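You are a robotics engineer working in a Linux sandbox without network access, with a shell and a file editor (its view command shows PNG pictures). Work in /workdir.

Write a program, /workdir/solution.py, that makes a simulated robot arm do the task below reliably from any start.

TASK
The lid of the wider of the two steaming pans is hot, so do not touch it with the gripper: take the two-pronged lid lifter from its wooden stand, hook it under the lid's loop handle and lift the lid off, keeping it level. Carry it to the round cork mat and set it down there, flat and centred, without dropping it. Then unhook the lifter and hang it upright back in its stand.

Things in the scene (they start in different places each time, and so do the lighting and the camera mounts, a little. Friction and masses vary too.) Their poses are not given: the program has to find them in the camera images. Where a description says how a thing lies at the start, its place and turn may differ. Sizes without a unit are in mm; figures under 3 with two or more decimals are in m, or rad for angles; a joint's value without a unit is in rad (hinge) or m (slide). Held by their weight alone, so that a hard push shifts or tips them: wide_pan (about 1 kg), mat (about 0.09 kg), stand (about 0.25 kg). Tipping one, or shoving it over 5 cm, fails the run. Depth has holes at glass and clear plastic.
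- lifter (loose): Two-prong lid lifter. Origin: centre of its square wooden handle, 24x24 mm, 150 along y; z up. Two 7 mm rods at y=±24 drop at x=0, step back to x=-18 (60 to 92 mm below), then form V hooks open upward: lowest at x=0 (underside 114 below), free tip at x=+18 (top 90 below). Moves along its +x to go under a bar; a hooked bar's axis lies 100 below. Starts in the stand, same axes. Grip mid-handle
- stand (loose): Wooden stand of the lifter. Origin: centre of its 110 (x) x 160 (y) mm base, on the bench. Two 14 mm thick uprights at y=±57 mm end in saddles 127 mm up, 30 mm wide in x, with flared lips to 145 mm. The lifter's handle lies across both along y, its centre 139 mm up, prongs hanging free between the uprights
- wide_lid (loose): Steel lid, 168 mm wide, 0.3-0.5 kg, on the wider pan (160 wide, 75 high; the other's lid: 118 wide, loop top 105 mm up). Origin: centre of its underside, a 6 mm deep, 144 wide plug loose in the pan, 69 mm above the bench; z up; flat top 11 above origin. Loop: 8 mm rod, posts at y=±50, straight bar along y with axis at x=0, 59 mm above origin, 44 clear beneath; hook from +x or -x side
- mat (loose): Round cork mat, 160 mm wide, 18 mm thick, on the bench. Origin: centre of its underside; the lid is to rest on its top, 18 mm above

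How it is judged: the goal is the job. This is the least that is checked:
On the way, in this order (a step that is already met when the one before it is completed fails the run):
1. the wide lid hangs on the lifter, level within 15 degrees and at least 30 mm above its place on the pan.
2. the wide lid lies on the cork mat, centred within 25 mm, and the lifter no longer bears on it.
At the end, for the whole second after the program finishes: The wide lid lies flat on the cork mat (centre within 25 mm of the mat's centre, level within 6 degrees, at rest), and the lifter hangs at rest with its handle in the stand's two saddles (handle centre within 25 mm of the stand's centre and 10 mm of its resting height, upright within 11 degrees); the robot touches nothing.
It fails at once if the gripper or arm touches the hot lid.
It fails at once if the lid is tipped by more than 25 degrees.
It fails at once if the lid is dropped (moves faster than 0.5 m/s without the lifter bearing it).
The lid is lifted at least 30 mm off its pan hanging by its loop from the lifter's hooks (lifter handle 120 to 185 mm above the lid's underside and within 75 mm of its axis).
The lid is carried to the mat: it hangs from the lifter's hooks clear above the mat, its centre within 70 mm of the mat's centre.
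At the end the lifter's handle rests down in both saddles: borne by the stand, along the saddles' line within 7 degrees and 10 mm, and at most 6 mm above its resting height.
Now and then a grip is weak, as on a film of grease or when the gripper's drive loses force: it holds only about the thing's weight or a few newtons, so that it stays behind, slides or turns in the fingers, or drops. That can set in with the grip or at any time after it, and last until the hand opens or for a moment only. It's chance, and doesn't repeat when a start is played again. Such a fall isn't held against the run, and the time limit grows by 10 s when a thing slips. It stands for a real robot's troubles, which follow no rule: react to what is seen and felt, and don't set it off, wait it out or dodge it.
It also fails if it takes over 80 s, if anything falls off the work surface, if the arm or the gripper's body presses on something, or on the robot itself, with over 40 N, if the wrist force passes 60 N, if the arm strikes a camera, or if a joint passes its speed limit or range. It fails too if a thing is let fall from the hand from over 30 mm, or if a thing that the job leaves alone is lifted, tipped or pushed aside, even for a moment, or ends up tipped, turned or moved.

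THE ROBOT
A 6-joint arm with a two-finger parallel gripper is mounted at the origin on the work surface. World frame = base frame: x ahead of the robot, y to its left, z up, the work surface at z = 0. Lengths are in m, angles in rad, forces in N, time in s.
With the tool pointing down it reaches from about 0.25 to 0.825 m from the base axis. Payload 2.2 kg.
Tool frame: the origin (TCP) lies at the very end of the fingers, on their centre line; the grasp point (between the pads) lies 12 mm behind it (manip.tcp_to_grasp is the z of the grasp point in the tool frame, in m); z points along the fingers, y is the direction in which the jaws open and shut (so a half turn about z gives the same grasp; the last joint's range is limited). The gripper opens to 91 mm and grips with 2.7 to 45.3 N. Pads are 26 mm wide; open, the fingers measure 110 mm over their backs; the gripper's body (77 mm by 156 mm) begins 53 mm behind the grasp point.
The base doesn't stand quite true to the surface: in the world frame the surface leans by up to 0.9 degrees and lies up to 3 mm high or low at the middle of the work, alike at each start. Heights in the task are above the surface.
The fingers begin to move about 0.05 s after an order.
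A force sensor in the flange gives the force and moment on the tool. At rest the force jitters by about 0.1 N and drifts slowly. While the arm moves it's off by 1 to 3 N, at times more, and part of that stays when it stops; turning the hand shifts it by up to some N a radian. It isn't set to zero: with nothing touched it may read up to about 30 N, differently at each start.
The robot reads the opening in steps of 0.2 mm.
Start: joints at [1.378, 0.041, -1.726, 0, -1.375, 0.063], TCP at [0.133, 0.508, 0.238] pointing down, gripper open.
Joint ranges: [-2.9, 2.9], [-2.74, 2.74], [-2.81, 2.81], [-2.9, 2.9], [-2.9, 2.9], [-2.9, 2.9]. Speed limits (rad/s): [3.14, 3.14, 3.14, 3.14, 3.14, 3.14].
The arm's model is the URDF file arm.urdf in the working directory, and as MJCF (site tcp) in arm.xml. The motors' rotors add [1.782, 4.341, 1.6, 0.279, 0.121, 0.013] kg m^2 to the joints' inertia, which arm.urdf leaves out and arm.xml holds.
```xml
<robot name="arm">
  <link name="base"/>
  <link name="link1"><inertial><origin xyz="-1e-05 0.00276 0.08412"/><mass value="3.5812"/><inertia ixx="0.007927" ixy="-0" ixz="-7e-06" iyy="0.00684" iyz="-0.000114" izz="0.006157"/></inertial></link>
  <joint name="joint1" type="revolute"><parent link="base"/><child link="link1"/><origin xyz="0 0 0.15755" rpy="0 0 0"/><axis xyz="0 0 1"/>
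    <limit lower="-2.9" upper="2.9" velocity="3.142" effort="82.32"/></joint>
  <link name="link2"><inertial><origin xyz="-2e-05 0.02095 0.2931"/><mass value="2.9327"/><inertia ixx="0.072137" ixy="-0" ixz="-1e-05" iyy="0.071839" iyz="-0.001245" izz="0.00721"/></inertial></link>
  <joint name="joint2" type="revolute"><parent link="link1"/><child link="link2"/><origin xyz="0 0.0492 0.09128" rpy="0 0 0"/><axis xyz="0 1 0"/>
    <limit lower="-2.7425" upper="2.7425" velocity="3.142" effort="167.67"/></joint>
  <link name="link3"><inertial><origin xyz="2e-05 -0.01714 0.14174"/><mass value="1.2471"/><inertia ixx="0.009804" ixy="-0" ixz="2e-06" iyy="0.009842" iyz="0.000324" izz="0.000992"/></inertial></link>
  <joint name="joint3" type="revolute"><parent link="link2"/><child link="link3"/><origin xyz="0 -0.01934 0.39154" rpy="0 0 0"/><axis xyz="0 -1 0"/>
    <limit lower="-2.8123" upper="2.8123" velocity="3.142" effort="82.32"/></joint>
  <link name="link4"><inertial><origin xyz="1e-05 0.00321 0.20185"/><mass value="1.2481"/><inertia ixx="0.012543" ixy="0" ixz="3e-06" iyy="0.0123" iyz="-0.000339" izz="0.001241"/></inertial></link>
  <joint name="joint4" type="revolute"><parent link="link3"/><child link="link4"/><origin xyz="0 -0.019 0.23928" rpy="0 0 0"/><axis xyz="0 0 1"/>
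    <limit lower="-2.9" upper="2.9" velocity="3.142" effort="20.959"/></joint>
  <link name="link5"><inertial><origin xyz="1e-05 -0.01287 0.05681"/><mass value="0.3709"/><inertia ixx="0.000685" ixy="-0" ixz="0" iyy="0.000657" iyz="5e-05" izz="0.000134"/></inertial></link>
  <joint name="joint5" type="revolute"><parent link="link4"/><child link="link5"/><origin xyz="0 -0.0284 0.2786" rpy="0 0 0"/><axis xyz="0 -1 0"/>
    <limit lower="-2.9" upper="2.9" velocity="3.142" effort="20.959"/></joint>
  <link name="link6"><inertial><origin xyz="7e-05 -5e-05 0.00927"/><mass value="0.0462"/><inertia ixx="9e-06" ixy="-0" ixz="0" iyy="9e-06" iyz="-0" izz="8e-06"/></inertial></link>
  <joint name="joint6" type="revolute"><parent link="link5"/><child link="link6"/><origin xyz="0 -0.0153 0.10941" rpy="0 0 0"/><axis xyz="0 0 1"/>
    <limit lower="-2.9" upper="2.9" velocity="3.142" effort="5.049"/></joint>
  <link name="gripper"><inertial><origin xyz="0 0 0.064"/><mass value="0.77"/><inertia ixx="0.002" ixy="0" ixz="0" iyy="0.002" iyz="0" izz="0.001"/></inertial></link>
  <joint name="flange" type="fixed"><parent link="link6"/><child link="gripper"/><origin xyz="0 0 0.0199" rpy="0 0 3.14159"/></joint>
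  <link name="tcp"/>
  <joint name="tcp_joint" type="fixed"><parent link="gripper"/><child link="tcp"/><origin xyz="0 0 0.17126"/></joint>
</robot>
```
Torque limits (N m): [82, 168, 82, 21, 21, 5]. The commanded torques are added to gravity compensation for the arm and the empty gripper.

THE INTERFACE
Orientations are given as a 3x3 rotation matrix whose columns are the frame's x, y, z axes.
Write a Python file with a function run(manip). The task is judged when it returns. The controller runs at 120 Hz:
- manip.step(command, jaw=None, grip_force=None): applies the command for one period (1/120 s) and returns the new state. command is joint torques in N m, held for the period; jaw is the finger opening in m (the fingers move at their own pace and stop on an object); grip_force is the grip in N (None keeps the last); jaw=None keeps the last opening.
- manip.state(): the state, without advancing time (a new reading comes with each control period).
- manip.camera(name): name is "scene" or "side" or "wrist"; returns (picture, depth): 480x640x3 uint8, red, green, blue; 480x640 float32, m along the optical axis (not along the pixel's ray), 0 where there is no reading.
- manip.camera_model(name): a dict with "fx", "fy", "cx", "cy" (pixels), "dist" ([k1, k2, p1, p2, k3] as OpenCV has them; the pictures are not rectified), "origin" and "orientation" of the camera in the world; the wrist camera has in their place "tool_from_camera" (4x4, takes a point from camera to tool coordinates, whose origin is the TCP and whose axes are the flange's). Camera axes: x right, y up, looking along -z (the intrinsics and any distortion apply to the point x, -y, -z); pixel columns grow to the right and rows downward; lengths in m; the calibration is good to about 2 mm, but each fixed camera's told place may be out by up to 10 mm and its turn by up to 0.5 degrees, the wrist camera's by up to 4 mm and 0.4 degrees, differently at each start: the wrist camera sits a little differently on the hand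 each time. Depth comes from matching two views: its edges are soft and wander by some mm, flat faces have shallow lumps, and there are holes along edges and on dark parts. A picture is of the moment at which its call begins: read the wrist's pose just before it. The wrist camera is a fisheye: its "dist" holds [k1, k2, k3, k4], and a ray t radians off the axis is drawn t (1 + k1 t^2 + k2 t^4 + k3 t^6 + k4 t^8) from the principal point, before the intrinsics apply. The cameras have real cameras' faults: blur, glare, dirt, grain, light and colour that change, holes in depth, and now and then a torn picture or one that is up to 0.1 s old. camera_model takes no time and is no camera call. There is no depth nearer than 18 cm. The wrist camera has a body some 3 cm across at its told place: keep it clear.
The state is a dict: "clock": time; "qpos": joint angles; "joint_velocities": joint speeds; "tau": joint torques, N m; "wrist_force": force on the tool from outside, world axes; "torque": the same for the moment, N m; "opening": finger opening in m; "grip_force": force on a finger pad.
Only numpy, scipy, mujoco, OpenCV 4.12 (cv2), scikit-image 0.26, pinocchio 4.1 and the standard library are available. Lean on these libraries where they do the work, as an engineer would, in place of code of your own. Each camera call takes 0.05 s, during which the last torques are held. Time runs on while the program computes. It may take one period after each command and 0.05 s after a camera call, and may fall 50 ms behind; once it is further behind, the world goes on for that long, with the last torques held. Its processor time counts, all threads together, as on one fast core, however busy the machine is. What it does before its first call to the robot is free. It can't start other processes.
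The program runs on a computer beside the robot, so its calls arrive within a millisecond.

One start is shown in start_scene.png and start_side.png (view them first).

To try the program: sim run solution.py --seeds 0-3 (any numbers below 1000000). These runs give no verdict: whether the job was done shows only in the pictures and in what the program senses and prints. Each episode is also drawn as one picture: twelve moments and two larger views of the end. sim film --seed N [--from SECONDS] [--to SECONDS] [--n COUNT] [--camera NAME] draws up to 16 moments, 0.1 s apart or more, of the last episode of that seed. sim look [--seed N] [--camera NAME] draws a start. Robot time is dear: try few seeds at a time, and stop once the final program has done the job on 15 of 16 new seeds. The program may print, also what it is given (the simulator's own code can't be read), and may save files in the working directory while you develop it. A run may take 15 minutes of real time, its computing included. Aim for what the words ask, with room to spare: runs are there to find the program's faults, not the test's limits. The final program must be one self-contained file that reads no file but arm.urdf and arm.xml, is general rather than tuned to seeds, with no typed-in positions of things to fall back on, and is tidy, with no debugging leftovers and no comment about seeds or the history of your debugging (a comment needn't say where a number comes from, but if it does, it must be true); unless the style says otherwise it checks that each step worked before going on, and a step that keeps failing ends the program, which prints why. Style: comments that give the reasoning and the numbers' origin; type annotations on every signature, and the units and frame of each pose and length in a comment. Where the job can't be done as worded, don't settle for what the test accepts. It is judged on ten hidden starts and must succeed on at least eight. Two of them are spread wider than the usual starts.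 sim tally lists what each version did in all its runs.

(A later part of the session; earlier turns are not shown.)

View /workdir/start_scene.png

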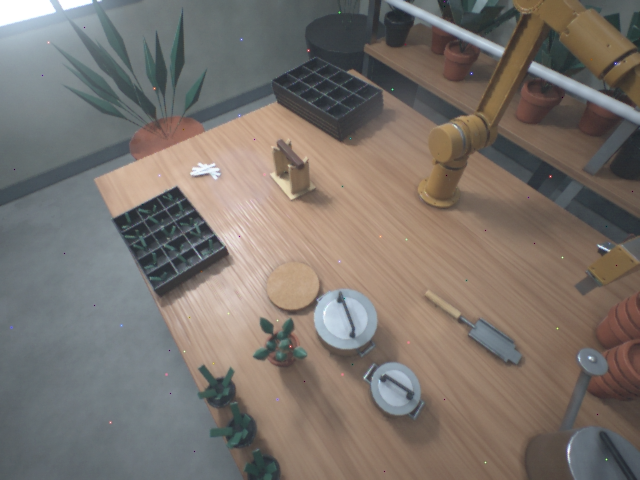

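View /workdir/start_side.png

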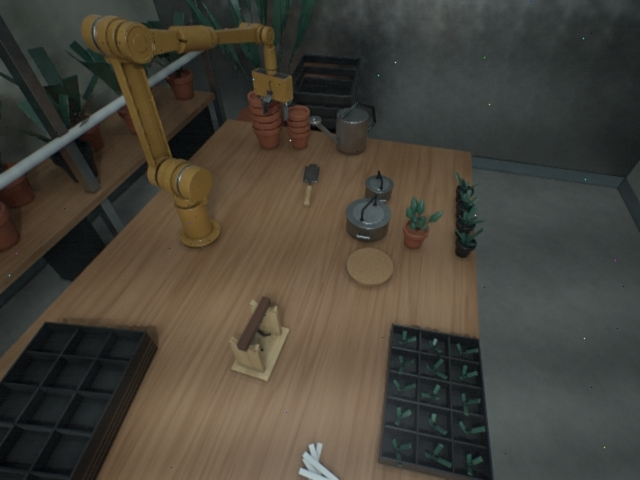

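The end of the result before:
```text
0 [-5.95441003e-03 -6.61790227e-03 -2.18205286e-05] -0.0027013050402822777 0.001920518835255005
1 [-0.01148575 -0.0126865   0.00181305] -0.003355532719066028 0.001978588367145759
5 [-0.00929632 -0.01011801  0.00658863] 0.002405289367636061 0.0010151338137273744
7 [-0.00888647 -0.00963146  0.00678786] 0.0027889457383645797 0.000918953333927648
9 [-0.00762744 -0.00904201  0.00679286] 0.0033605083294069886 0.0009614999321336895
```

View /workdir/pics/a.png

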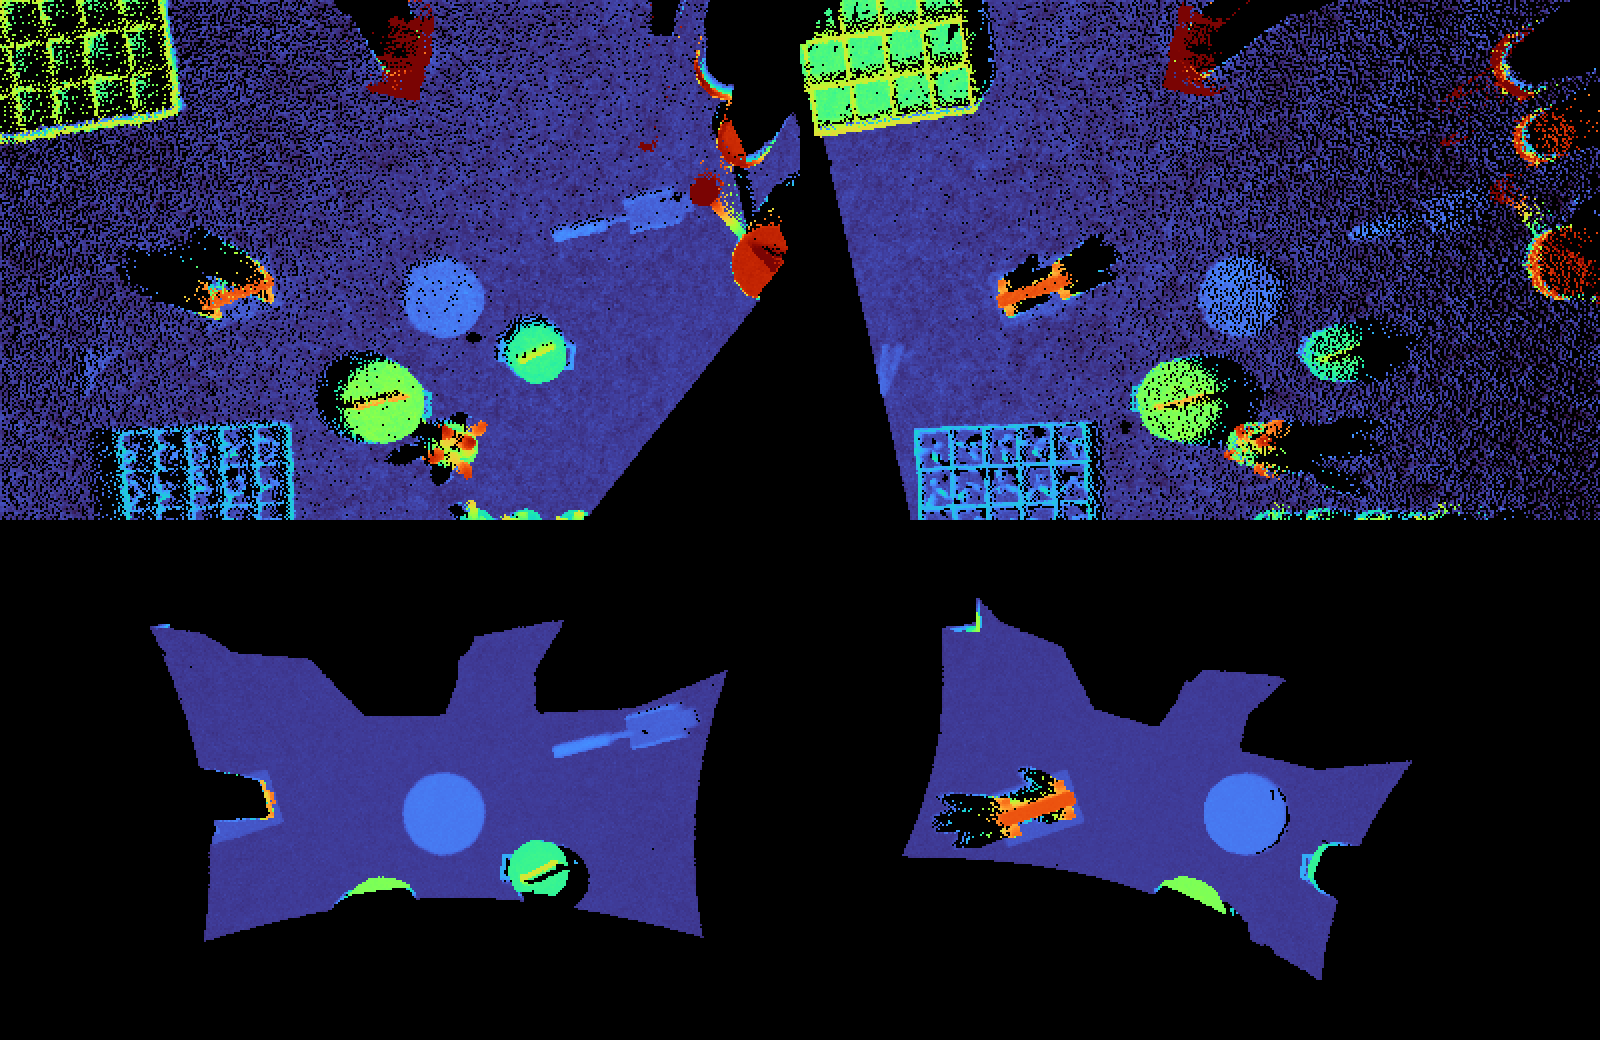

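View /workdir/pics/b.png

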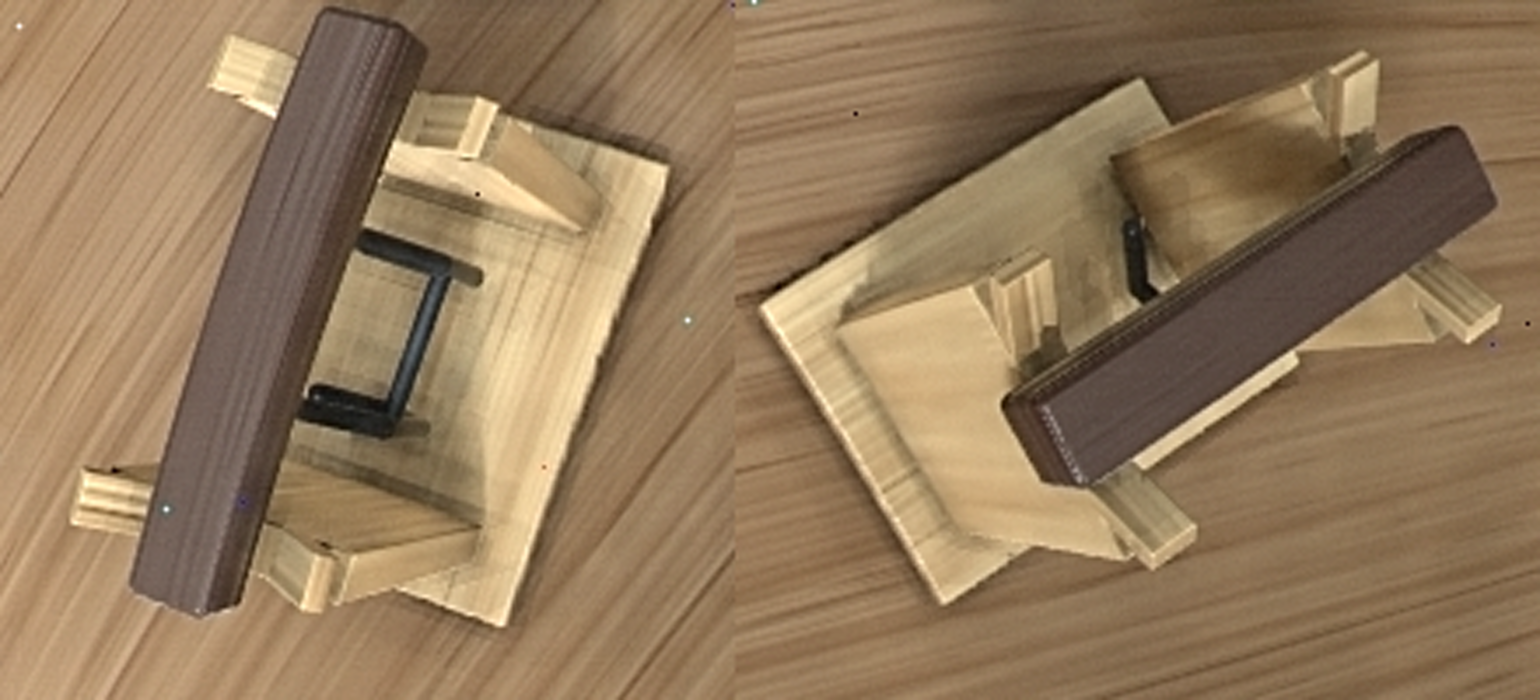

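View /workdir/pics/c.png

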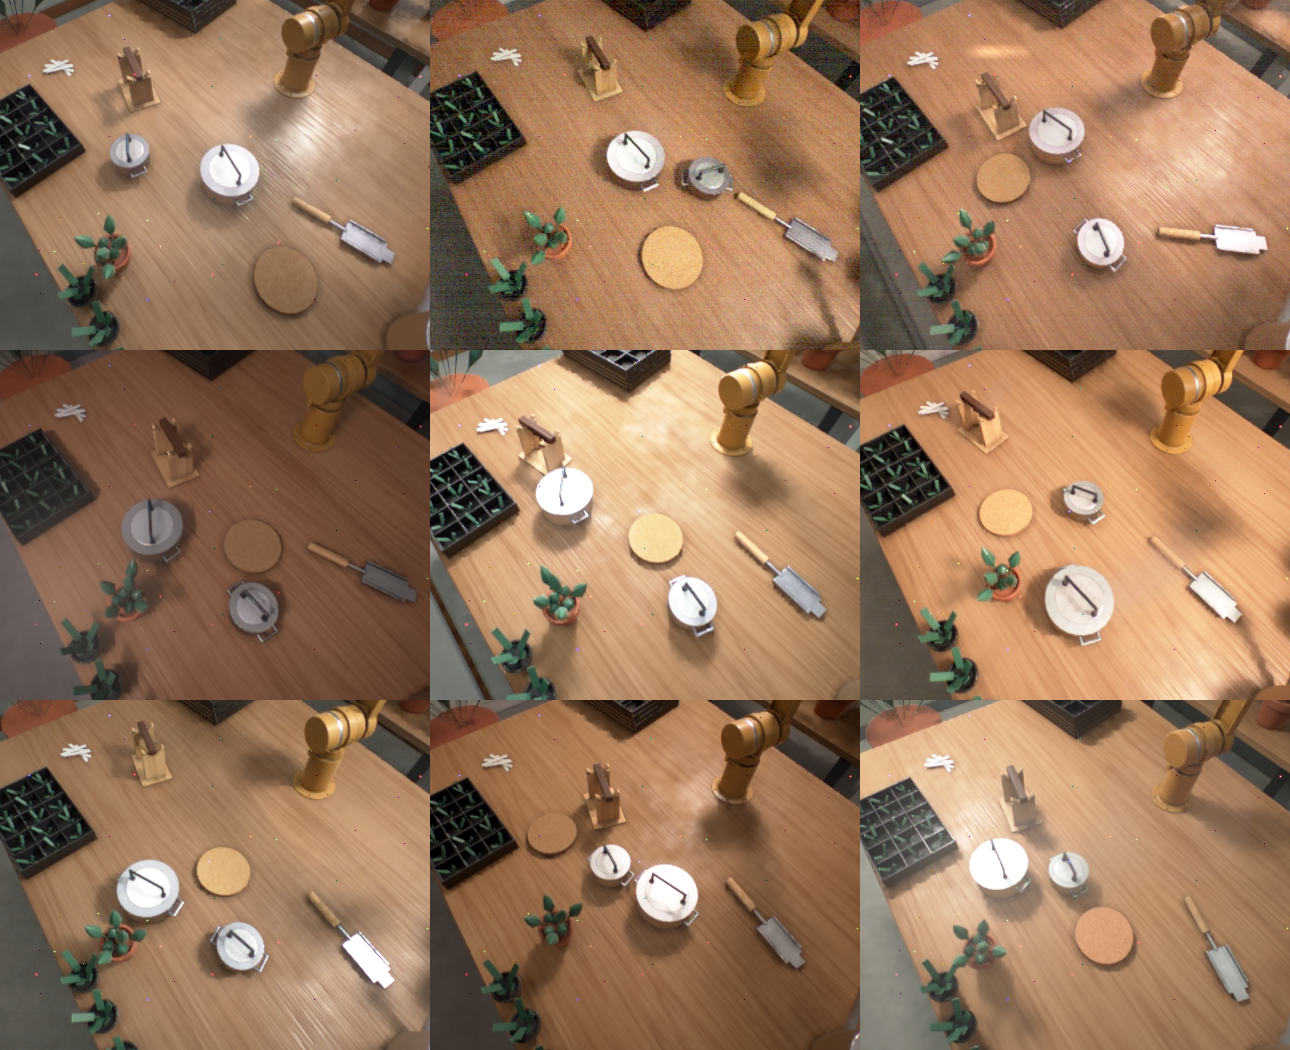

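```bash
cd /workdir; cat > dev/v2.py <<'EOF'
import pickle,numpy as np,mujoco
np.set_printoptions(precision=3,suppress=True,linewidth=200)
o=pickle.load(open('data/cap0.pkl','rb')); L=np.array(o['log'])
m=mujoco.MjModel.from_xml_path('arm.xml'); d=mujoco.MjData(m)
q=L[:,13:19];v=L[:,19:25];tau=L[:,25:31];meas=L[:,37:43];a=L[:,43:49]
G=[];ID=[]
for i in range(len(L)):
    d.qpos[:]=q[i]; d.qvel[:]=0; d.qacc[:]=0; mujoco.mj_inverse(m,d); G.append(d.qfrc_inverse.copy())
    d.qvel[:]=v[i]; d.qacc[:]=a[i]; mujoco.mj_inverse(m,d); ID.append(d.qfrc_inverse-G[-1])
G=np.array(G);ID=np.array(ID)
for j in (0,1,2,4,5):
    s=abs(v[:,j])>.02
    c=np.linalg.lstsq(np.c_[np.sign(v[s,j]),v[s,j],np.ones(s.sum())],(tau-ID)[s,j],rcond=None)[0]
    acc=np.diff(v[:,j]); hp=lambda x:x-np.convolve(x,np.ones(7)/7,'same')
    print(j,c,[round(np.corrcoef(hp(tau[:-1,j])[:-k or None][s[:-1][:-k or None]],hp(acc)[k:][s[:-1][:-k or None]])[0,1],2) for k in range(4)], [round(np.corrcoef(hp(tau[:,j])[:-k or None],hp((meas-G)[:,j])[k:])[0,1],2) for k in range(4)])
print(np.c_[L[:,0],L[:,31:37]][100:125]); print(v[-20:].std(0),q[-20:].std(0))
EOF
python3 dev/v2.py; python3 -c "
import mujoco,os
for b in ('egl','osmesa'):
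    print(b,os.system(f'MUJOCO_GL={b} python3 -c \"import mujoco; m=mujoco.MjModel.from_xml_path(\\\\\"arm.xml\\\\\"); mujoco.Renderer(m)\" 2>/dev/null'))"
```

```text
0 [ 1.781  2.674 -1.781] [np.float64(0.83), np.float64(-0.18), np.float64(0.04), np.float64(-0.11)] [np.float64(-0.18), np.float64(0.98), np.float64(-0.23), np.float64(-0.07)]
1 [ 8.181  7.969 -0.181] [np.float64(0.77), np.float64(0.08), np.float64(-0.07), np.float64(-0.23)] [np.float64(-0.08), np.float64(0.98), np.float64(-0.16), np.float64(-0.19)]
2 [6.802 3.315 0.033] [np.float64(0.81), np.float64(-0.09), np.float64(-0.06), np.float64(-0.1)] [np.float64(0.23), np.float64(0.96), np.float64(-0.04), np.float64(-0.08)]
4 [ 1.474  0.643 -0.003] [np.float64(0.77), np.float64(-0.04), np.float64(0.06), np.float64(-0.19)] [np.float64(0.74), np.float64(0.83), np.float64(0.29), np.float64(-0.04)]
5 [0.322 0.219 0.   ] [np.float64(0.8), np.float64(-0.01), np.float64(0.04), np.float64(-0.09)] [np.float64(0.32), np.float64(0.29), np.float64(0.22), np.float64(0.01)]
[[ 1.083 -1.598 -8.337 -3.495 -0.049  0.024 -0.13 ]
 [ 1.092 -1.827 -7.781 -4.059 -0.049  0.029 -0.128]
 [ 1.1   -1.916 -8.479 -4.376 -0.051  0.036 -0.13 ]
 [ 1.108 -1.669 -7.961 -4.604 -0.05   0.033 -0.124]
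 [ 1.117 -1.333 -8.982 -4.519 -0.059  0.02  -0.118]
 [ 1.125 -1.083 -8.62  -4.563 -0.059  0.026 -0.128]
 [ 1.133 -1.857 -8.269 -4.487 -0.056  0.016 -0.128]
 [ 1.142 -2.125 -8.527 -5.386 -0.056  0.014 -0.129]
 [ 1.15  -1.928 -9.389 -5.82  -0.072  0.026 -0.128]
 [ 1.158 -1.961 -9.544 -5.387 -0.062  0.013 -0.129]
 [ 1.167 -2.092 -9.142 -5.44  -0.062  0.018 -0.137]
 [ 1.175 -2.367 -8.764 -5.66  -0.057  0.027 -0.125]
 [ 1.183 -2.142 -8.82  -4.74  -0.056  0.012 -0.134]
 [ 1.192 -1.417 -8.823 -4.846 -0.061  0.022 -0.133]
 [ 1.2   -0.886 -8.816 -4.593 -0.073  0.013 -0.131]
 [ 1.208 -0.642 -8.554 -5.206 -0.068  0.01  -0.137]
 [ 1.217 -1.009 -8.52  -4.075 -0.061  0.016 -0.137]
 [ 1.225 -2.015 -8.586 -3.902 -0.061  0.021 -0.131]
 [ 1.233 -1.453 -8.272 -4.252 -0.072  0.024 -0.13 ]
 [ 1.242 -1.235 -8.941 -4.414 -0.079  0.027 -0.136]
 [ 1.25  -1.049 -8.902 -3.577 -0.07   0.018 -0.134]
 [ 1.258 -1.054 -7.811 -4.295 -0.07   0.019 -0.14 ]
 [ 1.267 -0.88  -8.248 -3.562 -0.071  0.02  -0.137]
 [ 1.275 -0.759 -8.034 -3.238 -0.085  0.024 -0.133]
 [ 1.283 -0.803 -8.294 -3.479 -0.079  0.003 -0.136]]
[0.002 0.001 0.002 0.002 0.002 0.002] [0. 0. 0. 0. 0. 0.]
egl 256
osmesa 256
```

```bash
cd /workdir; cat > dev/base.py <<'EOF'
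from __future__ import annotations
from collections.abc import Callable
from dataclasses import dataclass
from typing import Any
import cv2, mujoco, numpy as np
from scipy.spatial.transform import Rotation
Array=np.ndarray
DT=1/120
UP=np.array([0.,0.,1.])
cv2.setNumThreads(1)
def frame(R,p):
    T=np.eye(4); T[:3,:3]=R; T[:3,3]=p; return T
def down(p,yaw):
    c,s=np.cos(yaw),np.sin(yaw); return frame(np.array([[c,s,0],[s,-c,0],[0,0,-1.]]),p)
class Arm:
    OMEGA=np.array([32.,32,38,50,55,60]); COUL=np.array([3.5,8,6.8,1.5,1.5,.32]); VISC=np.array([2.7,8,3.3,.6,.6,.22])
    def __init__(s,manip):
        s.manip=manip; s.m=mujoco.MjModel.from_xml_path('arm.xml'); s.d=mujoco.MjData(s.m); s.m.opt.gravity[:]=0
        s.m.opt.disableflags|=mujoco.mjtDisableBit.mjDSBL_CONSTRAINT
        s.state=manip.state(); s.q=s.state['qpos'].copy(); s.I=np.zeros(6); s.log=[]
    def fk(s,q):
        s.d.qpos[:]=q; mujoco.mj_kinematics(s.m,s.d); return frame(s.d.site_xmat[0].reshape(3,3),s.d.site_xpos[0])
    def ik(s,T,q):
        q=q.copy(); J=np.zeros((6,6))
        for _ in range(60):
            A=s.fk(q); e=np.r_[T[:3,3]-A[:3,3],cv2.Rodrigues(T[:3,:3]@A[:3,:3].T)[0].ravel()]
            if abs(e).max()<1e-7: break
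            mujoco.mj_comPos(s.m,s.d); mujoco.mj_jacSite(s.m,s.d,J[:3],J[3:],0)
            dq=np.linalg.solve(J.T@J+1e-7*np.eye(6),J.T@e); q+=dq*min(1,.3/abs(dq).max())
        q[5]=(q[5]+np.pi)%(2*np.pi)-np.pi
        return q
    def servo(s,q,v,a,**k):
        st=s.manip.state(); e=q-st['qpos']; w=s.OMEGA
        s.I+=e*w**3*.15*DT
        s.d.qpos[:]=st['qpos']; s.d.qvel[:]=v; s.d.qacc[:]=a+w*w*e+1.6*w*(v-st['joint_velocities'])+s.I
        mujoco.mj_inverse(s.m,s.d)
        tau=s.d.qfrc_inverse+.85*s.COUL*np.tanh(v/.01)+s.VISC*v
        s.state=s.manip.step(tau,**k); s.q=q
        s.log.append(np.r_[st['clock'],e,tau,st['wrist_force'],st['opening'],st['grip_force']])
    def move(s,q1):
        q0=s.q.copy(); D=q1-q0; T=max(.6,1.875*(abs(D)/[1.5,1.2,1.2,2,2,2.3]).max()); n=int(T/DT)
        for i in range(1,n+1):
            t=i/n; s.servo(q0+D*(10*t**3-15*t**4+6*t**5),D*(30*t**2-60*t**3+30*t**4)/T,D*(60*t-180*t**2+120*t**3)/T/T)
        for i in range(20): s.servo(q1,0*q1,0*q1)
        s.I[:]=0; s.manip.step(np.zeros(6))
class Camera:
    def __init__(s,manip,name):
        s.name=name; m=s.model=manip.camera_model(name); s.K=np.array([[m['fx'],0,m['cx']],[0,m['fy'],m['cy']],[0,0,1]])
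        uv=np.stack(np.meshgrid(np.arange(640.),np.arange(480.)),-1).reshape(-1,1,2)
        xy=(cv2.fisheye.undistortPoints if name=='wrist' else cv2.undistortPoints)(uv,s.K,m['dist']).reshape(480,640,2)
        s.rays=np.dstack([xy[...,0],-xy[...,1],-np.ones((480,640))]).astype(np.float32)
def heights(cam,T,de):
    P=(cam.rays*de[...,None])[de>0]@T[:3,:3].T+T[:3,3]
    Q=P[::11]; Q=Q[(abs(Q[:,2])<.035)&(np.hypot(Q[:,0],Q[:,1])<.85)&(Q[:,0]>.1)]; A=np.c_[Q[:,:2],np.ones(len(Q))]; w=np.ones(len(Q),bool)
    for t in (.012,.007,.005,.004,.004):
        c=np.linalg.lstsq(A[w],Q[w,2],rcond=None)[0]; w=abs(Q[:,2]-A@c)<t
    P[:,2]-=P[:,:2]@c[:2]+c[2]; return P
CELL=.005; LO=np.array([-.1,-.85]); SHAPE=(200,340)
def hmap(P):
    ij=((P[:,:2]-LO)/CELL).astype(int); ok=(ij>=0).all(1)&(ij<SHAPE).all(1)&(P[:,2]<.3)
    H=np.full(SHAPE,-1.,np.float32); np.maximum.at(H,(ij[ok,0],ij[ok,1]),P[ok,2].astype(np.float32)); return H
def match(maps,h,tol,inner,ring):
    S=0
    for H in maps:
        band=np.float32(abs(H-h)<tol); seen=np.float32(H>-.5)
        f=lambda A,k:cv2.filter2D(A,-1,np.float32(k/k.sum()))
        S=S+f(band,inner)/np.maximum(f(seen,inner),.5)-f(band,ring)/np.maximum(f(seen,ring),.5)
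    X,Y=np.meshgrid(LO[0]+CELL*(np.arange(SHAPE[0])+.5),LO[1]+CELL*(np.arange(SHAPE[1])+.5),indexing='ij'); r=np.hypot(X,Y)
    S[(r<.22)|(r>.85)]=-9; i=np.unravel_index(S.argmax(),SHAPE); S2=S[np.hypot(X-X[i],Y-Y[i])>.1].max()
    return S[i]/len(maps),np.array([X[i],Y[i]]),S2/len(maps)
def coarse(maps):
    x,y=np.meshgrid(*[np.arange(-22,23)*CELL]*2,indexing='ij'); r=np.hypot(x,y)
    mat=match(maps,.018,.007,r<.078,(r>.086)&(r<.105)); lid=match(maps,.079,.008,r<.08,(r>.09)&(r<.11))
    c=[]
    for a in np.arange(0,np.pi,np.pi/18):
        u=abs(x*np.cos(a)+y*np.sin(a)); v=abs(-x*np.sin(a)+y*np.cos(a))
        c.append((*match(maps,.148,.012,(u<.075)&(v<.012),(u<.1)&(v<.05)&((u>.085)|(v>.022))),a))
    return mat,lid,max(c,key=lambda t:t[0])
EOF
cat > dev/cap1.py <<'EOF'
import sys,pickle,time; sys.path.insert(0,'/workdir/dev')
from base import *
def run(manip):
    arm=Arm(manip); cams={n:Camera(manip,n) for n in ('scene','side','wrist')}; shots=[]
    def shot(n):
        m=cams[n].model; tool=arm.fk(manip.state()['qpos']); T=tool@m['tool_from_camera'] if n=='wrist' else frame(m['orientation'],m['origin'])
        im,de=manip.camera(n); shots.append((n,tool,T,im,de)); return T,de
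    maps=[hmap(heights(cams[n],*shot(n))) for n in ('scene','side')]
    mat,lid,h=coarse(maps); print(mat,lid,h,manip.state()['clock'])
    def look(xy,yaw,z,back):
        q=arm.ik(down(np.r_[xy-back*np.array([np.cos(yaw),np.sin(yaw)]),z],yaw),arm.q); q[5]=np.clip(q[5],-2.8,2.8); arm.move(q); shot('wrist'); shot('wrist')
    for xy in (mat[1],lid[1]): look(xy,np.arctan2(xy[1],xy[0]),.27,.055)
    look(lid[1],-1.57,.27,.055)
    a=h[3]; az=np.arctan2(h[1][1],h[1][0]); a=az+(a-az+np.pi/2)%np.pi-np.pi/2
    for y in (a+np.pi/2,a,a-np.pi/2): look(h[1],y,.26,.02)
    print(manip.state()['clock'],abs(np.array(arm.log)[:,1:7]).max(0))
    pickle.dump(dict(models={n:c.model for n,c in cams.items()},shots=shots,log=arm.log,coarse=(mat,lid,h)),open('data/cap1_%d.pkl'%time.time_ns(),'wb'))
EOF
time sim run dev/cap1.py --seeds 5-8; ls data
```

```text
seed 5: ran (11.07 s, 0.54 s of it while the program computed)
  peaks (forces smoothed over 0.04 s; joint_speed as a share of its limit): {'wrist_N': 3.33, 'joint_speed': 0.74}
  printed:
    (np.float32(0.9748071), array([0.5825, 0.3075]), np.float32(0.30590898)) (np.float32(0.85469025), array([0.5075, 0.0325]), np.float32(0.26155058)) (np.float32(0.87698007), array([ 0.4075, -0.3225]), np.float32(0.34951827), np.float64(1.3962634015954636)) 0.6417
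    9.7667 [0.00071857 0.00082058 0.00095303 0.00031299 0.0011844  0.00186363]
seed 6: ran (11.32 s, 0.54 s of it while the program computed)
  peaks (forces smoothed over 0.04 s; joint_speed as a share of its limit): {'wrist_N': 1.45, 'joint_speed': 0.74}
  printed:
    (np.float32(0.9836302), array([ 0.6725, -0.0175]), np.float32(0.27046943)) (np.float32(0.8592082), array([ 0.4675, -0.0225]), np.float32(0.250204)) (np.float32(0.8723706), array([ 0.5525, -0.2125]), np.float32(0.39459404), np.float64(1.3962634015954636)) 0.6417
    10.025 [0.00071362 0.00076923 0.00096557 0.00015968 0.0011253  0.00174888]
seed 7: ran (10.65 s, 0.56 s of it while the program computed)
  peaks (forces smoothed over 0.04 s; joint_speed as a share of its limit): {'wrist_N': 2.79, 'joint_speed': 0.74}
  printed:
    (np.float32(0.9638445), array([0.4475, 0.1875]), np.float32(0.35765943)) (np.float32(0.882286), array([ 0.6575, -0.0025]), np.float32(0.27789527)) (np.float32(0.9104461), array([ 0.4575, -0.1825]), np.float32(0.3678396), np.float64(1.3962634015954636)) 0.6583
    9.35 [0.00061311 0.00081794 0.00098501 0.00027185 0.00142029 0.00232221]
seed 8: ran (11.07 s, 0.56 s of it while the program computed)
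  peaks (forces smoothed over 0.04 s; joint_speed as a share of its limit): {'wrist_N': 3.6, 'joint_speed': 0.74}
  printed:
    (np.float32(0.9544145), array([0.4875, 0.1125]), np.float32(0.27117088)) (np.float32(0.8399435), array([ 0.6175, -0.1575]), np.float32(0.26988387)) (np.float32(0.78489083), array([ 0.5675, -0.3675]), np.float32(0.39027244), np.float64(1.7453292519943295)) 0.6583
    9.7667 [0.00077764 0.00079939 0.0010245  0.00032983 0.00107881 0.00171733]
seed 5 drawn, picture: /workdir/pics/film_5_5.png
seed 6 drawn, picture: /workdir/pics/film_5_6.png
seed 7 drawn, picture: /workdir/pics/film_5_7.png
seed 8 drawn, picture: /workdir/pics/film_5_8.png
4 run
cap0.pkl
cap1_1799213782268745935.pkl
cap1_1799213782635263309.pkl
cap1_1799213782873984773.pkl
cap1_1799213785022955194.pkl

real	0m39.254s
user	0m0.057s
sys	0m0.006s
```

```bash
cd /workdir; cat > dev/v3.py <<'EOF'
import pickle,numpy as np,cv2,glob,sys
sys.path.insert(0,'dev')
A=[];B=[]
for f in sorted(glob.glob('data/cap1_*')):
    o=pickle.load(open(f,'rb'))
    for L,idx,x0,x1,lo in ((A,(4,6),170,470,.26),(B,(8,10,12),170,470,.24)):
        r=[]
        for i in idx:
            n,tool,T,im,de=o['shots'][i]
            dd=cv2.applyColorMap(np.uint8(np.clip((de-lo)/.18,0,1)*255),cv2.COLORMAP_TURBO); dd[de==0]=0
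            r+=[im[:320,x0:x1,::-1],dd[:320,x0:x1]]
        L.append(np.hstack(r))
cv2.imwrite('pics/a.png',np.vstack(A));cv2.imwrite('pics/b.png',np.vstack(B))
EOF
python3 dev/v3.py
```

View /workdir/pics/a.png

View /workdir/pics/b.png

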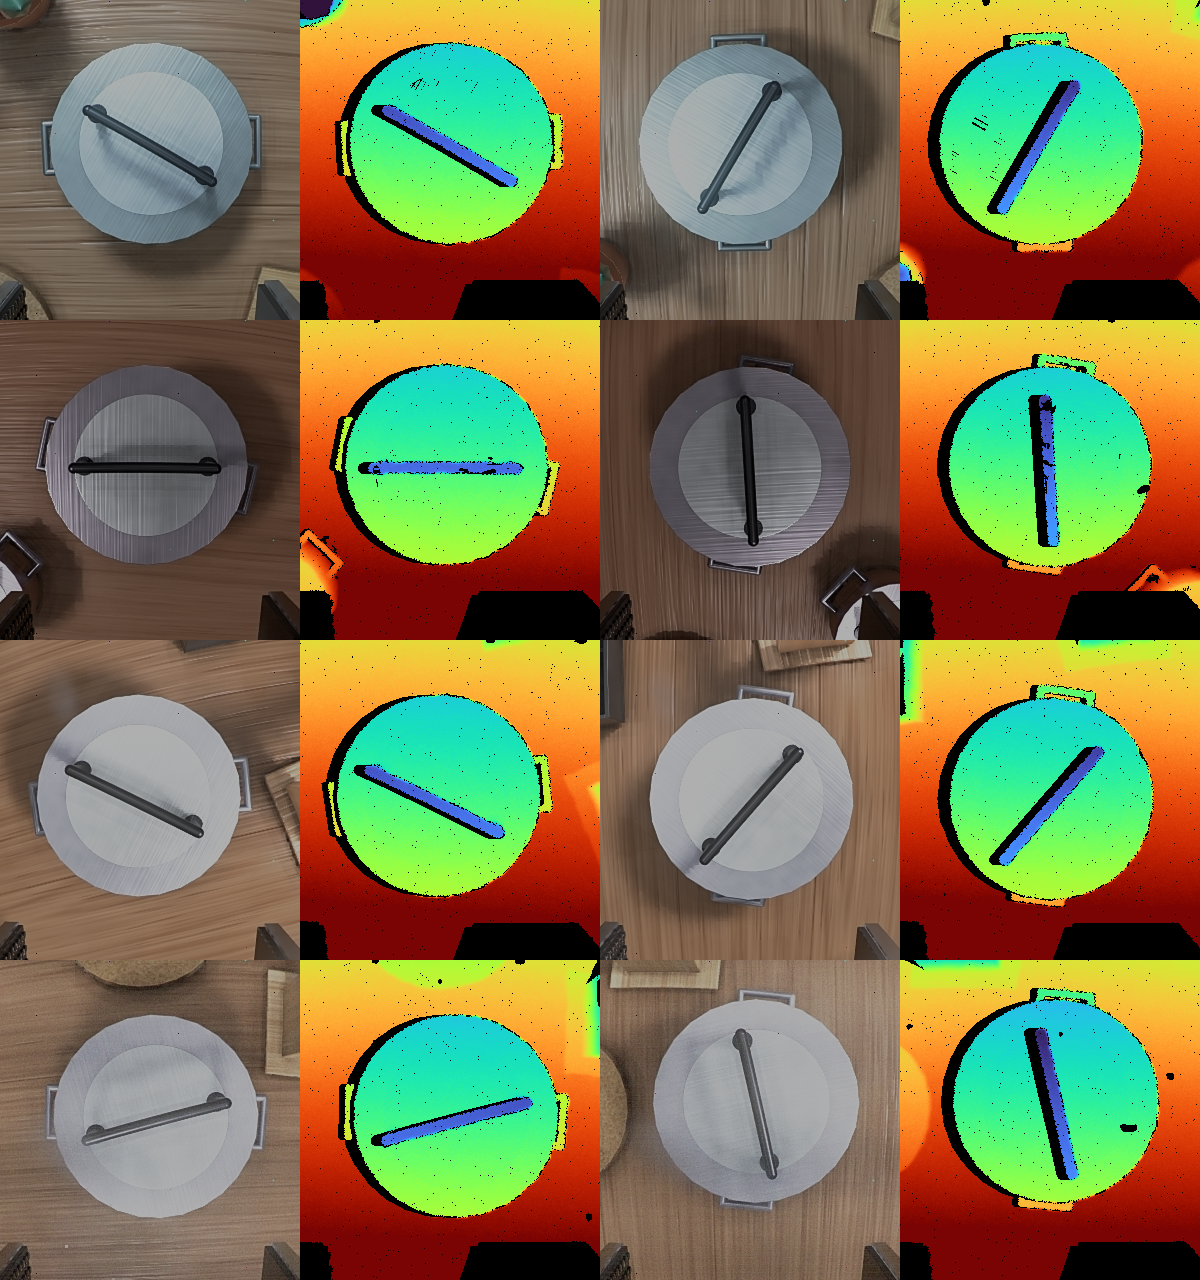

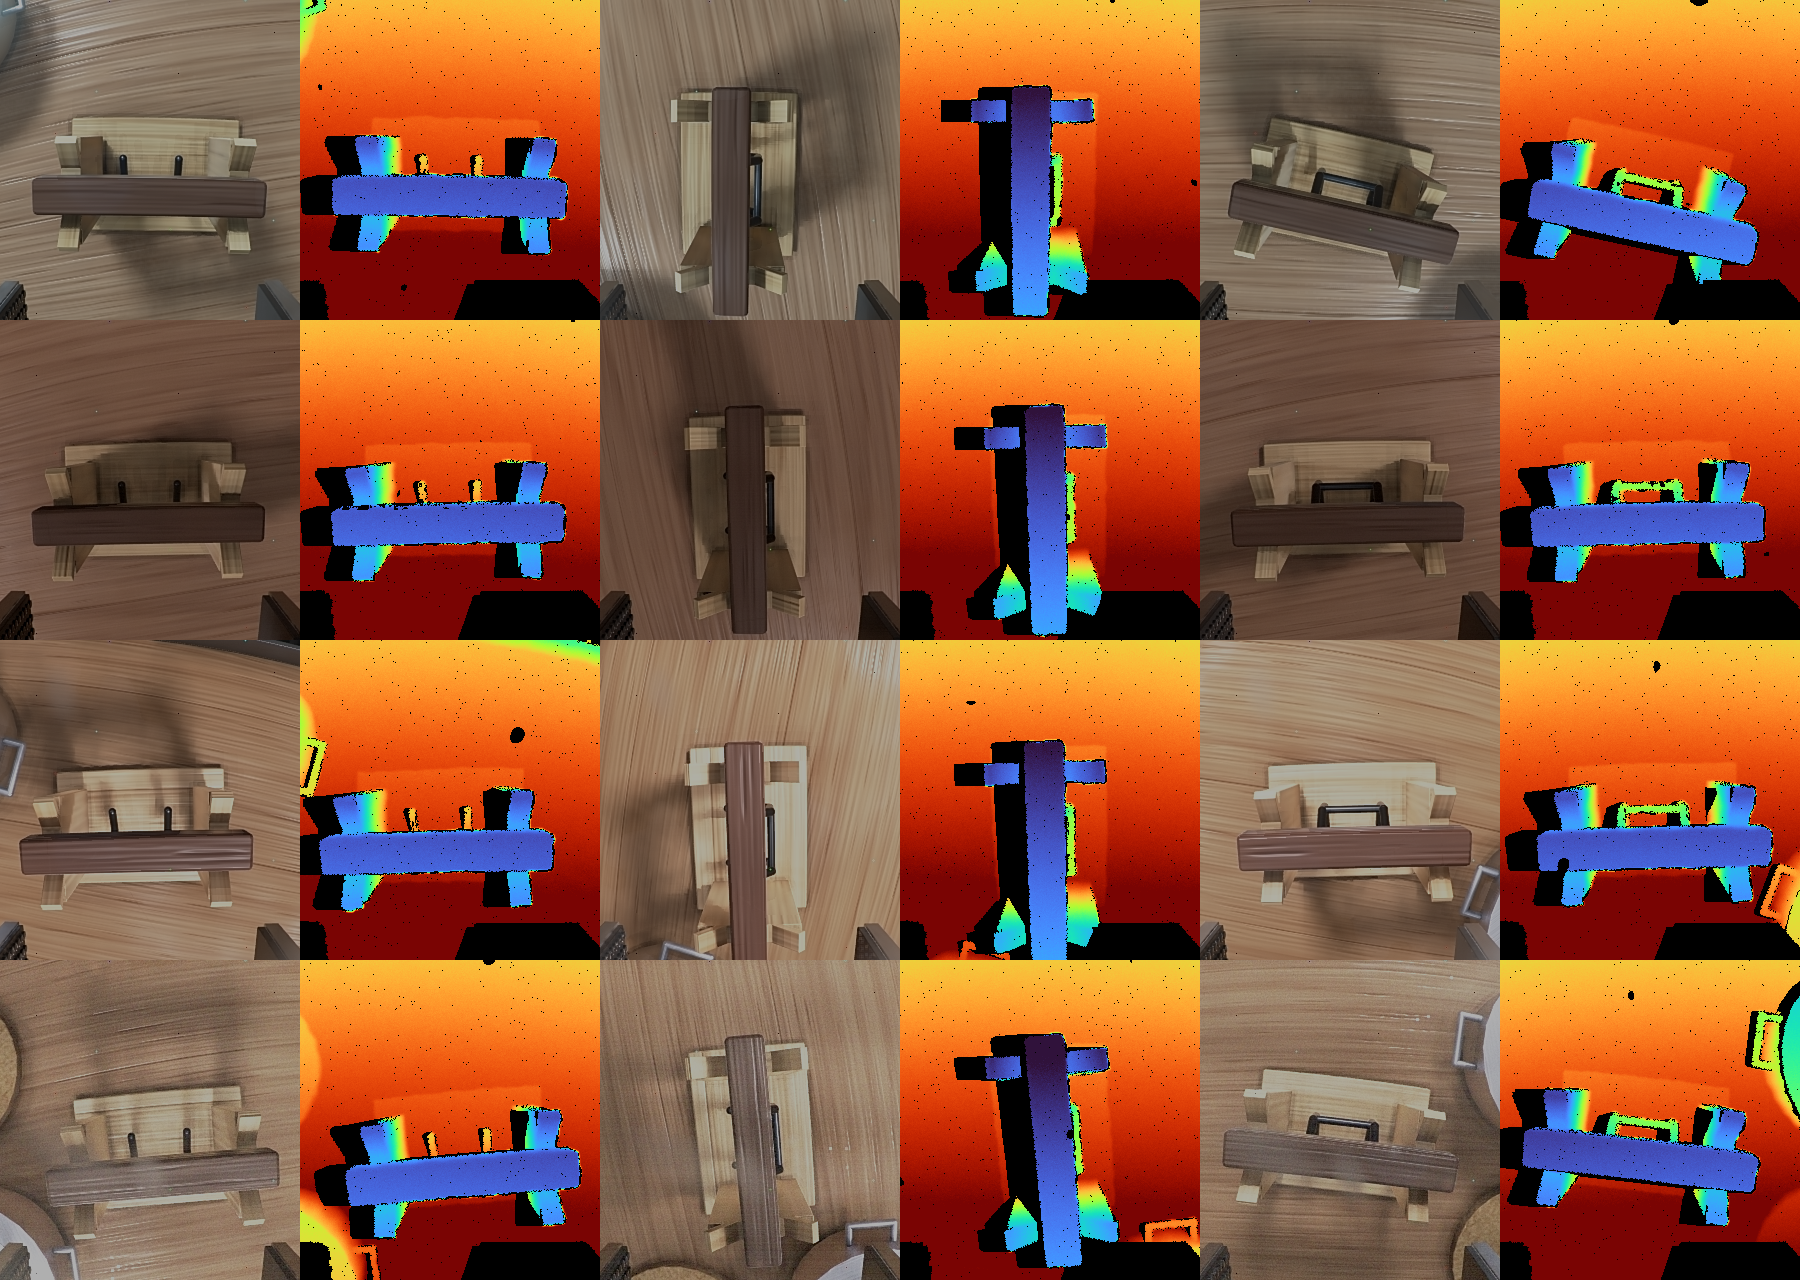

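```bash
cd /workdir; cat > dev/v4.py <<'EOF'
import pickle,glob,sys
sys.path.insert(0,'dev')
from base import *
np.set_printoptions(precision=1,suppress=True,linewidth=200)
class M:
    def __init__(s,o): s.o=o
    def camera_model(s,n): return s.o['models'][n]
ims=[]
for f in sorted(glob.glob('data/cap1_*')):
    o=pickle.load(open(f,'rb')); cam=Camera(M(o),'wrist'); mat,lid,h=o['coarse']; print(f); row=[]
    for i,(n,tool,T,im,de) in enumerate(o['shots']):
        if n!='wrist': continue
        P=heights(cam,T,de); W=(cam.rays*de[...,None])[de>0]@T[:3,:3].T+T[:3,3]
        g=(mat if i<4 else lid if i<8 else h)[1]; near=np.hypot(*(P[:,:2]-g).T)<.11; P=P[near]; z0=np.median(W[near,2]-P[:,2])
        yaw=np.degrees(np.arctan2(tool[1,0],tool[0,0]))
        if i<8:
            Q=P[abs(P[:,2]-(.018 if i<4 else .078))<.006]; hull=cv2.convexHull(np.float32(Q[:,:2])); c,r=cv2.minEnclosingCircle(hull)
            s=''
            if i>=4:
                B=P[(abs(P[:,2]-.13)<.008)&(np.hypot(*(P[:,:2]-c).T)<.06)]; u=np.linalg.svd(B[:,:2]-B[:,:2].mean(0),full_matrices=False)[2][0]
                rr=np.hypot(*(Q[:,:2]-c).T)
                s=(B.mean(0)*1e3,round(np.degrees(np.arctan(u[1]/u[0])),1),np.median(Q[rr<.05,2]).round(4),np.median(Q[rr>.075,2]).round(4))
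            print(i,round(yaw),'disc',np.array(c)*1e3,Q.mean(0)*1e3,round(r*1e3,1),round(z0*1e3,1),s)
        else:
            Q=P[abs(P[:,2]-.151)<.004]; c=Q[:,:2].mean(0)
            for k in range(3):
                u,v=np.linalg.svd(Q[:,:2]-Q[:,:2].mean(0),full_matrices=False)[2]; Q=Q[abs((Q[:,:2]-Q[:,:2].mean(0))@v)<.015]
            u=u*np.sign(u[1]); v=np.array([u[1],-u[0]])
            a=np.percentile(Q[:,:2]@u,[1,99]); b=np.percentile(Q[:,:2]@v,[3,97]); c=a.mean()*u+b.mean()*v
            print(i,round(yaw),'handle',c*1e3,np.diff(a)*1e3,np.diff(b)*1e3,round(np.degrees(np.arctan2(u[1],u[0])),1),np.median(Q[:,2]).round(4),round(z0*1e3,1))
            L=np.c_[(P[:,:2]-c)@v,(P[:,:2]-c)@u,P[:,2]]
            if i==8: I=np.zeros((2,400,300,3),np.uint8)
            for k,s in enumerate((abs(L[:,1])<.035,abs(abs(L[:,1])-.057)<.008)):
                I[k][np.clip(380-L[s,2]*2000,0,399).astype(int),np.clip(150+L[s,0]*2000,0,299).astype(int),(i-8)//2]=255
    ims.append(np.vstack(I))
cv2.imwrite('pics/a.png',np.hstack(ims))
EOF
python3 dev/v4.py
```

View /workdir/pics/a.png

```text
data/cap1_1799213782268745935.pkl
2 23 disc [453.9 182.8] [454.1 183.7  18. ] 80.9 1.0 
3 23 disc [453.4 183.5] [454.1 183.7  18. ] 81.3 1.0 
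4 0 disc [659.7  -5.5] [661.1  -5.4  80.4] 84.9 1.6 (array([661.1,  -4.1, 131. ]), np.float64(59.7), np.float64(0.081), np.float64(0.08))
5 0 disc [659.8  -5.6] [661.2  -5.3  80.4] 84.8 1.6 (array([661.3,  -3.7, 131. ]), np.float64(59.8), np.float64(0.0809), np.float64(0.0799))
6 -90 disc [664.   -4.6] [663.   -5.8  80.4] 85.2 1.7 (array([664.3,  -4.6, 131. ]), np.float64(59.7), np.float64(0.0809), np.float64(0.08))
7 -90 disc [664.1  -4.3] [662.9  -5.9  80.4] 85.6 1.7 (array([664.2,  -4.7, 131. ]), np.float64(59.7), np.float64(0.0809), np.float64(0.0799))
8 -10 handle [ 464.8 -184.5] [144.] [21.8] 79.3 0.1511 5.2
9 -10 handle [ 464.9 -184.5] [143.8] [21.8] 79.4 0.151 5.2
10 -100 handle [ 467.2 -185.9] [143.7] [21.7] 79.3 0.1511 5.4
11 -100 handle [ 467.2 -185.9] [143.7] [21.8] 79.2 0.1511 5.4
12 -178 handle [ 466.5 -188.4] [143.7] [22.] 79.2 0.151 5.3
13 -178 handle [ 466.5 -188.4] [143.7] [21.9] 79.3 0.1511 5.3
data/cap1_1799213782635263309.pkl
2 28 disc [583.9 306.1] [583.9 306.7  17.9] 81.2 -3.0 
3 28 disc [583.6 306.6] [584.  306.9  17.9] 81.3 -3.0 
4 4 disc [508.7  33.7] [509.5  33.9  80.3] 84.9 0.7 (array([509.1,  35.1, 130.6]), np.float64(-86.6), np.float64(0.0808), np.float64(0.0798))
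5 4 disc [508.9  33.7] [509.4  33.9  80.3] 84.7 0.7 (array([509. ,  34.4, 130.5]), np.float64(-86.3), np.float64(0.0808), np.float64(0.0798))
6 -90 disc [505.8  33.4] [505.7  31.4  80.2] 84.8 0.7 (array([506.1,  35.2, 130.8]), np.float64(-86.5), np.float64(0.0807), np.float64(0.0797))
7 -90 disc [504.9  33.1] [505.6  31.4  80.2] 84.8 0.7 (array([506.5,  28.6, 130.8]), np.float64(-86.5), np.float64(0.0807), np.float64(0.0798))
8 -10 handle [ 410.3 -323. ] [143.6] [21.3] 81.3 0.1508 5.3
9 -10 handle [ 410.4 -323.2] [143.9] [21.5] 81.3 0.1508 5.3
10 -100 handle [ 406.8 -324.5] [143.3] [21.6] 81.3 0.1508 5.4
11 -100 handle [ 406.8 -324.8] [143.1] [21.6] 81.4 0.1508 5.4
12 170 handle [ 405.  -321.7] [143.8] [21.5] 81.3 0.1508 5.5
13 170 handle [ 405.1 -321.4] [143.5] [21.5] 81.1 0.1508 5.5
data/cap1_1799213782873984773.pkl
2 13 disc [481.1 117.1] [481.5 117.3  18. ] 81.0 2.1 
3 13 disc [480.1 117.9] [481.5 117.3  17.9] 81.2 2.1 
4 -14 disc [ 611.6 -148.4] [ 613.5 -148.7   80.4] 84.6 4.1 (array([ 612. , -147.3,  130.9]), np.float64(49.4), np.float64(0.0809), np.float64(0.0799))
5 -14 disc [ 611.7 -148.3] [ 613.4 -148.6   80.4] 84.6 4.1 (array([ 612.1, -147.3,  130.9]), np.float64(49.5), np.float64(0.0808), np.float64(0.0799))
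6 -90 disc [ 615.3 -145.4] [ 614.9 -148.9   80.3] 85.8 4.3 (array([ 615.5, -146.7,  130.8]), np.float64(49.4), np.float64(0.0808), np.float64(0.0798))
7 -90 disc [ 615.3 -146.2] [ 614.9 -148.9   80.3] 85.0 4.3 (array([ 615.1, -147.2,  130.8]), np.float64(49.4), np.float64(0.0808), np.float64(0.0798))
8 10 handle [ 563.5 -360.3] [143.7] [21.5] 101.4 0.1509 6.7
9 10 handle [ 563.5 -360.2] [143.8] [21.6] 101.4 0.1509 6.7
10 -80 handle [ 566.3 -360.2] [143.6] [21.8] 101.5 0.1509 7.2
11 -80 handle [ 566.4 -360.3] [143.5] [21.7] 101.5 0.1509 7.2
12 -170 handle [ 566.6 -363. ] [143.8] [21.5] 101.3 0.1509 7.0
13 -170 handle [ 566.6 -363. ] [143.7] [21.4] 101.6 0.1509 7.0
data/cap1_1799213785022955194.pkl
2 -1 disc [662.6 -25.7] [663.5 -25.   17.9] 80.8 3.8 
3 -1 disc [662.5 -25.7] [663.5 -25.2  17.9] 80.7 3.7 
4 -3 disc [458.9 -29.8] [460.9 -28.7  80.4] 84.7 5.4 (array([460.2, -28.6, 131. ]), np.float64(-77.6), np.float64(0.0809), np.float64(0.0799))
5 -3 disc [458.7 -29.3] [460.8 -28.8  80.4] 84.8 5.4 (array([460.1, -28.5, 131. ]), np.float64(-77.5), np.float64(0.0809), np.float64(0.08))
6 -90 disc [460.3 -27.2] [461.  -28.3  80.4] 84.7 5.4 (array([461.2, -27.6, 131. ]), np.float64(-77.5), np.float64(0.0808), np.float64(0.08))
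7 -90 disc [459.7 -26.7] [460.7 -28.4  80.4] 85.0 5.5 (array([461.2, -27.4, 131. ]), np.float64(-77.5), np.float64(0.0809), np.float64(0.0799))
8 -10 handle [ 545.5 -221.3] [144.1] [21.5] 85.2 0.151 6.9
9 -10 handle [ 545.5 -220.9] [143.8] [21.5] 85.2 0.1511 6.9
10 -100 handle [ 546.1 -220.5] [143.9] [21.7] 85.3 0.1511 7.0
11 -100 handle [ 546.1 -220.5] [144.] [21.6] 85.2 0.151 7.0
12 -178 handle [ 546.6 -221. ] [143.7] [22.] 85.2 0.151 7.1
13 -178 handle [ 546.9 -221. ] [143.8] [22.] 85.1 0.151 7.1
```

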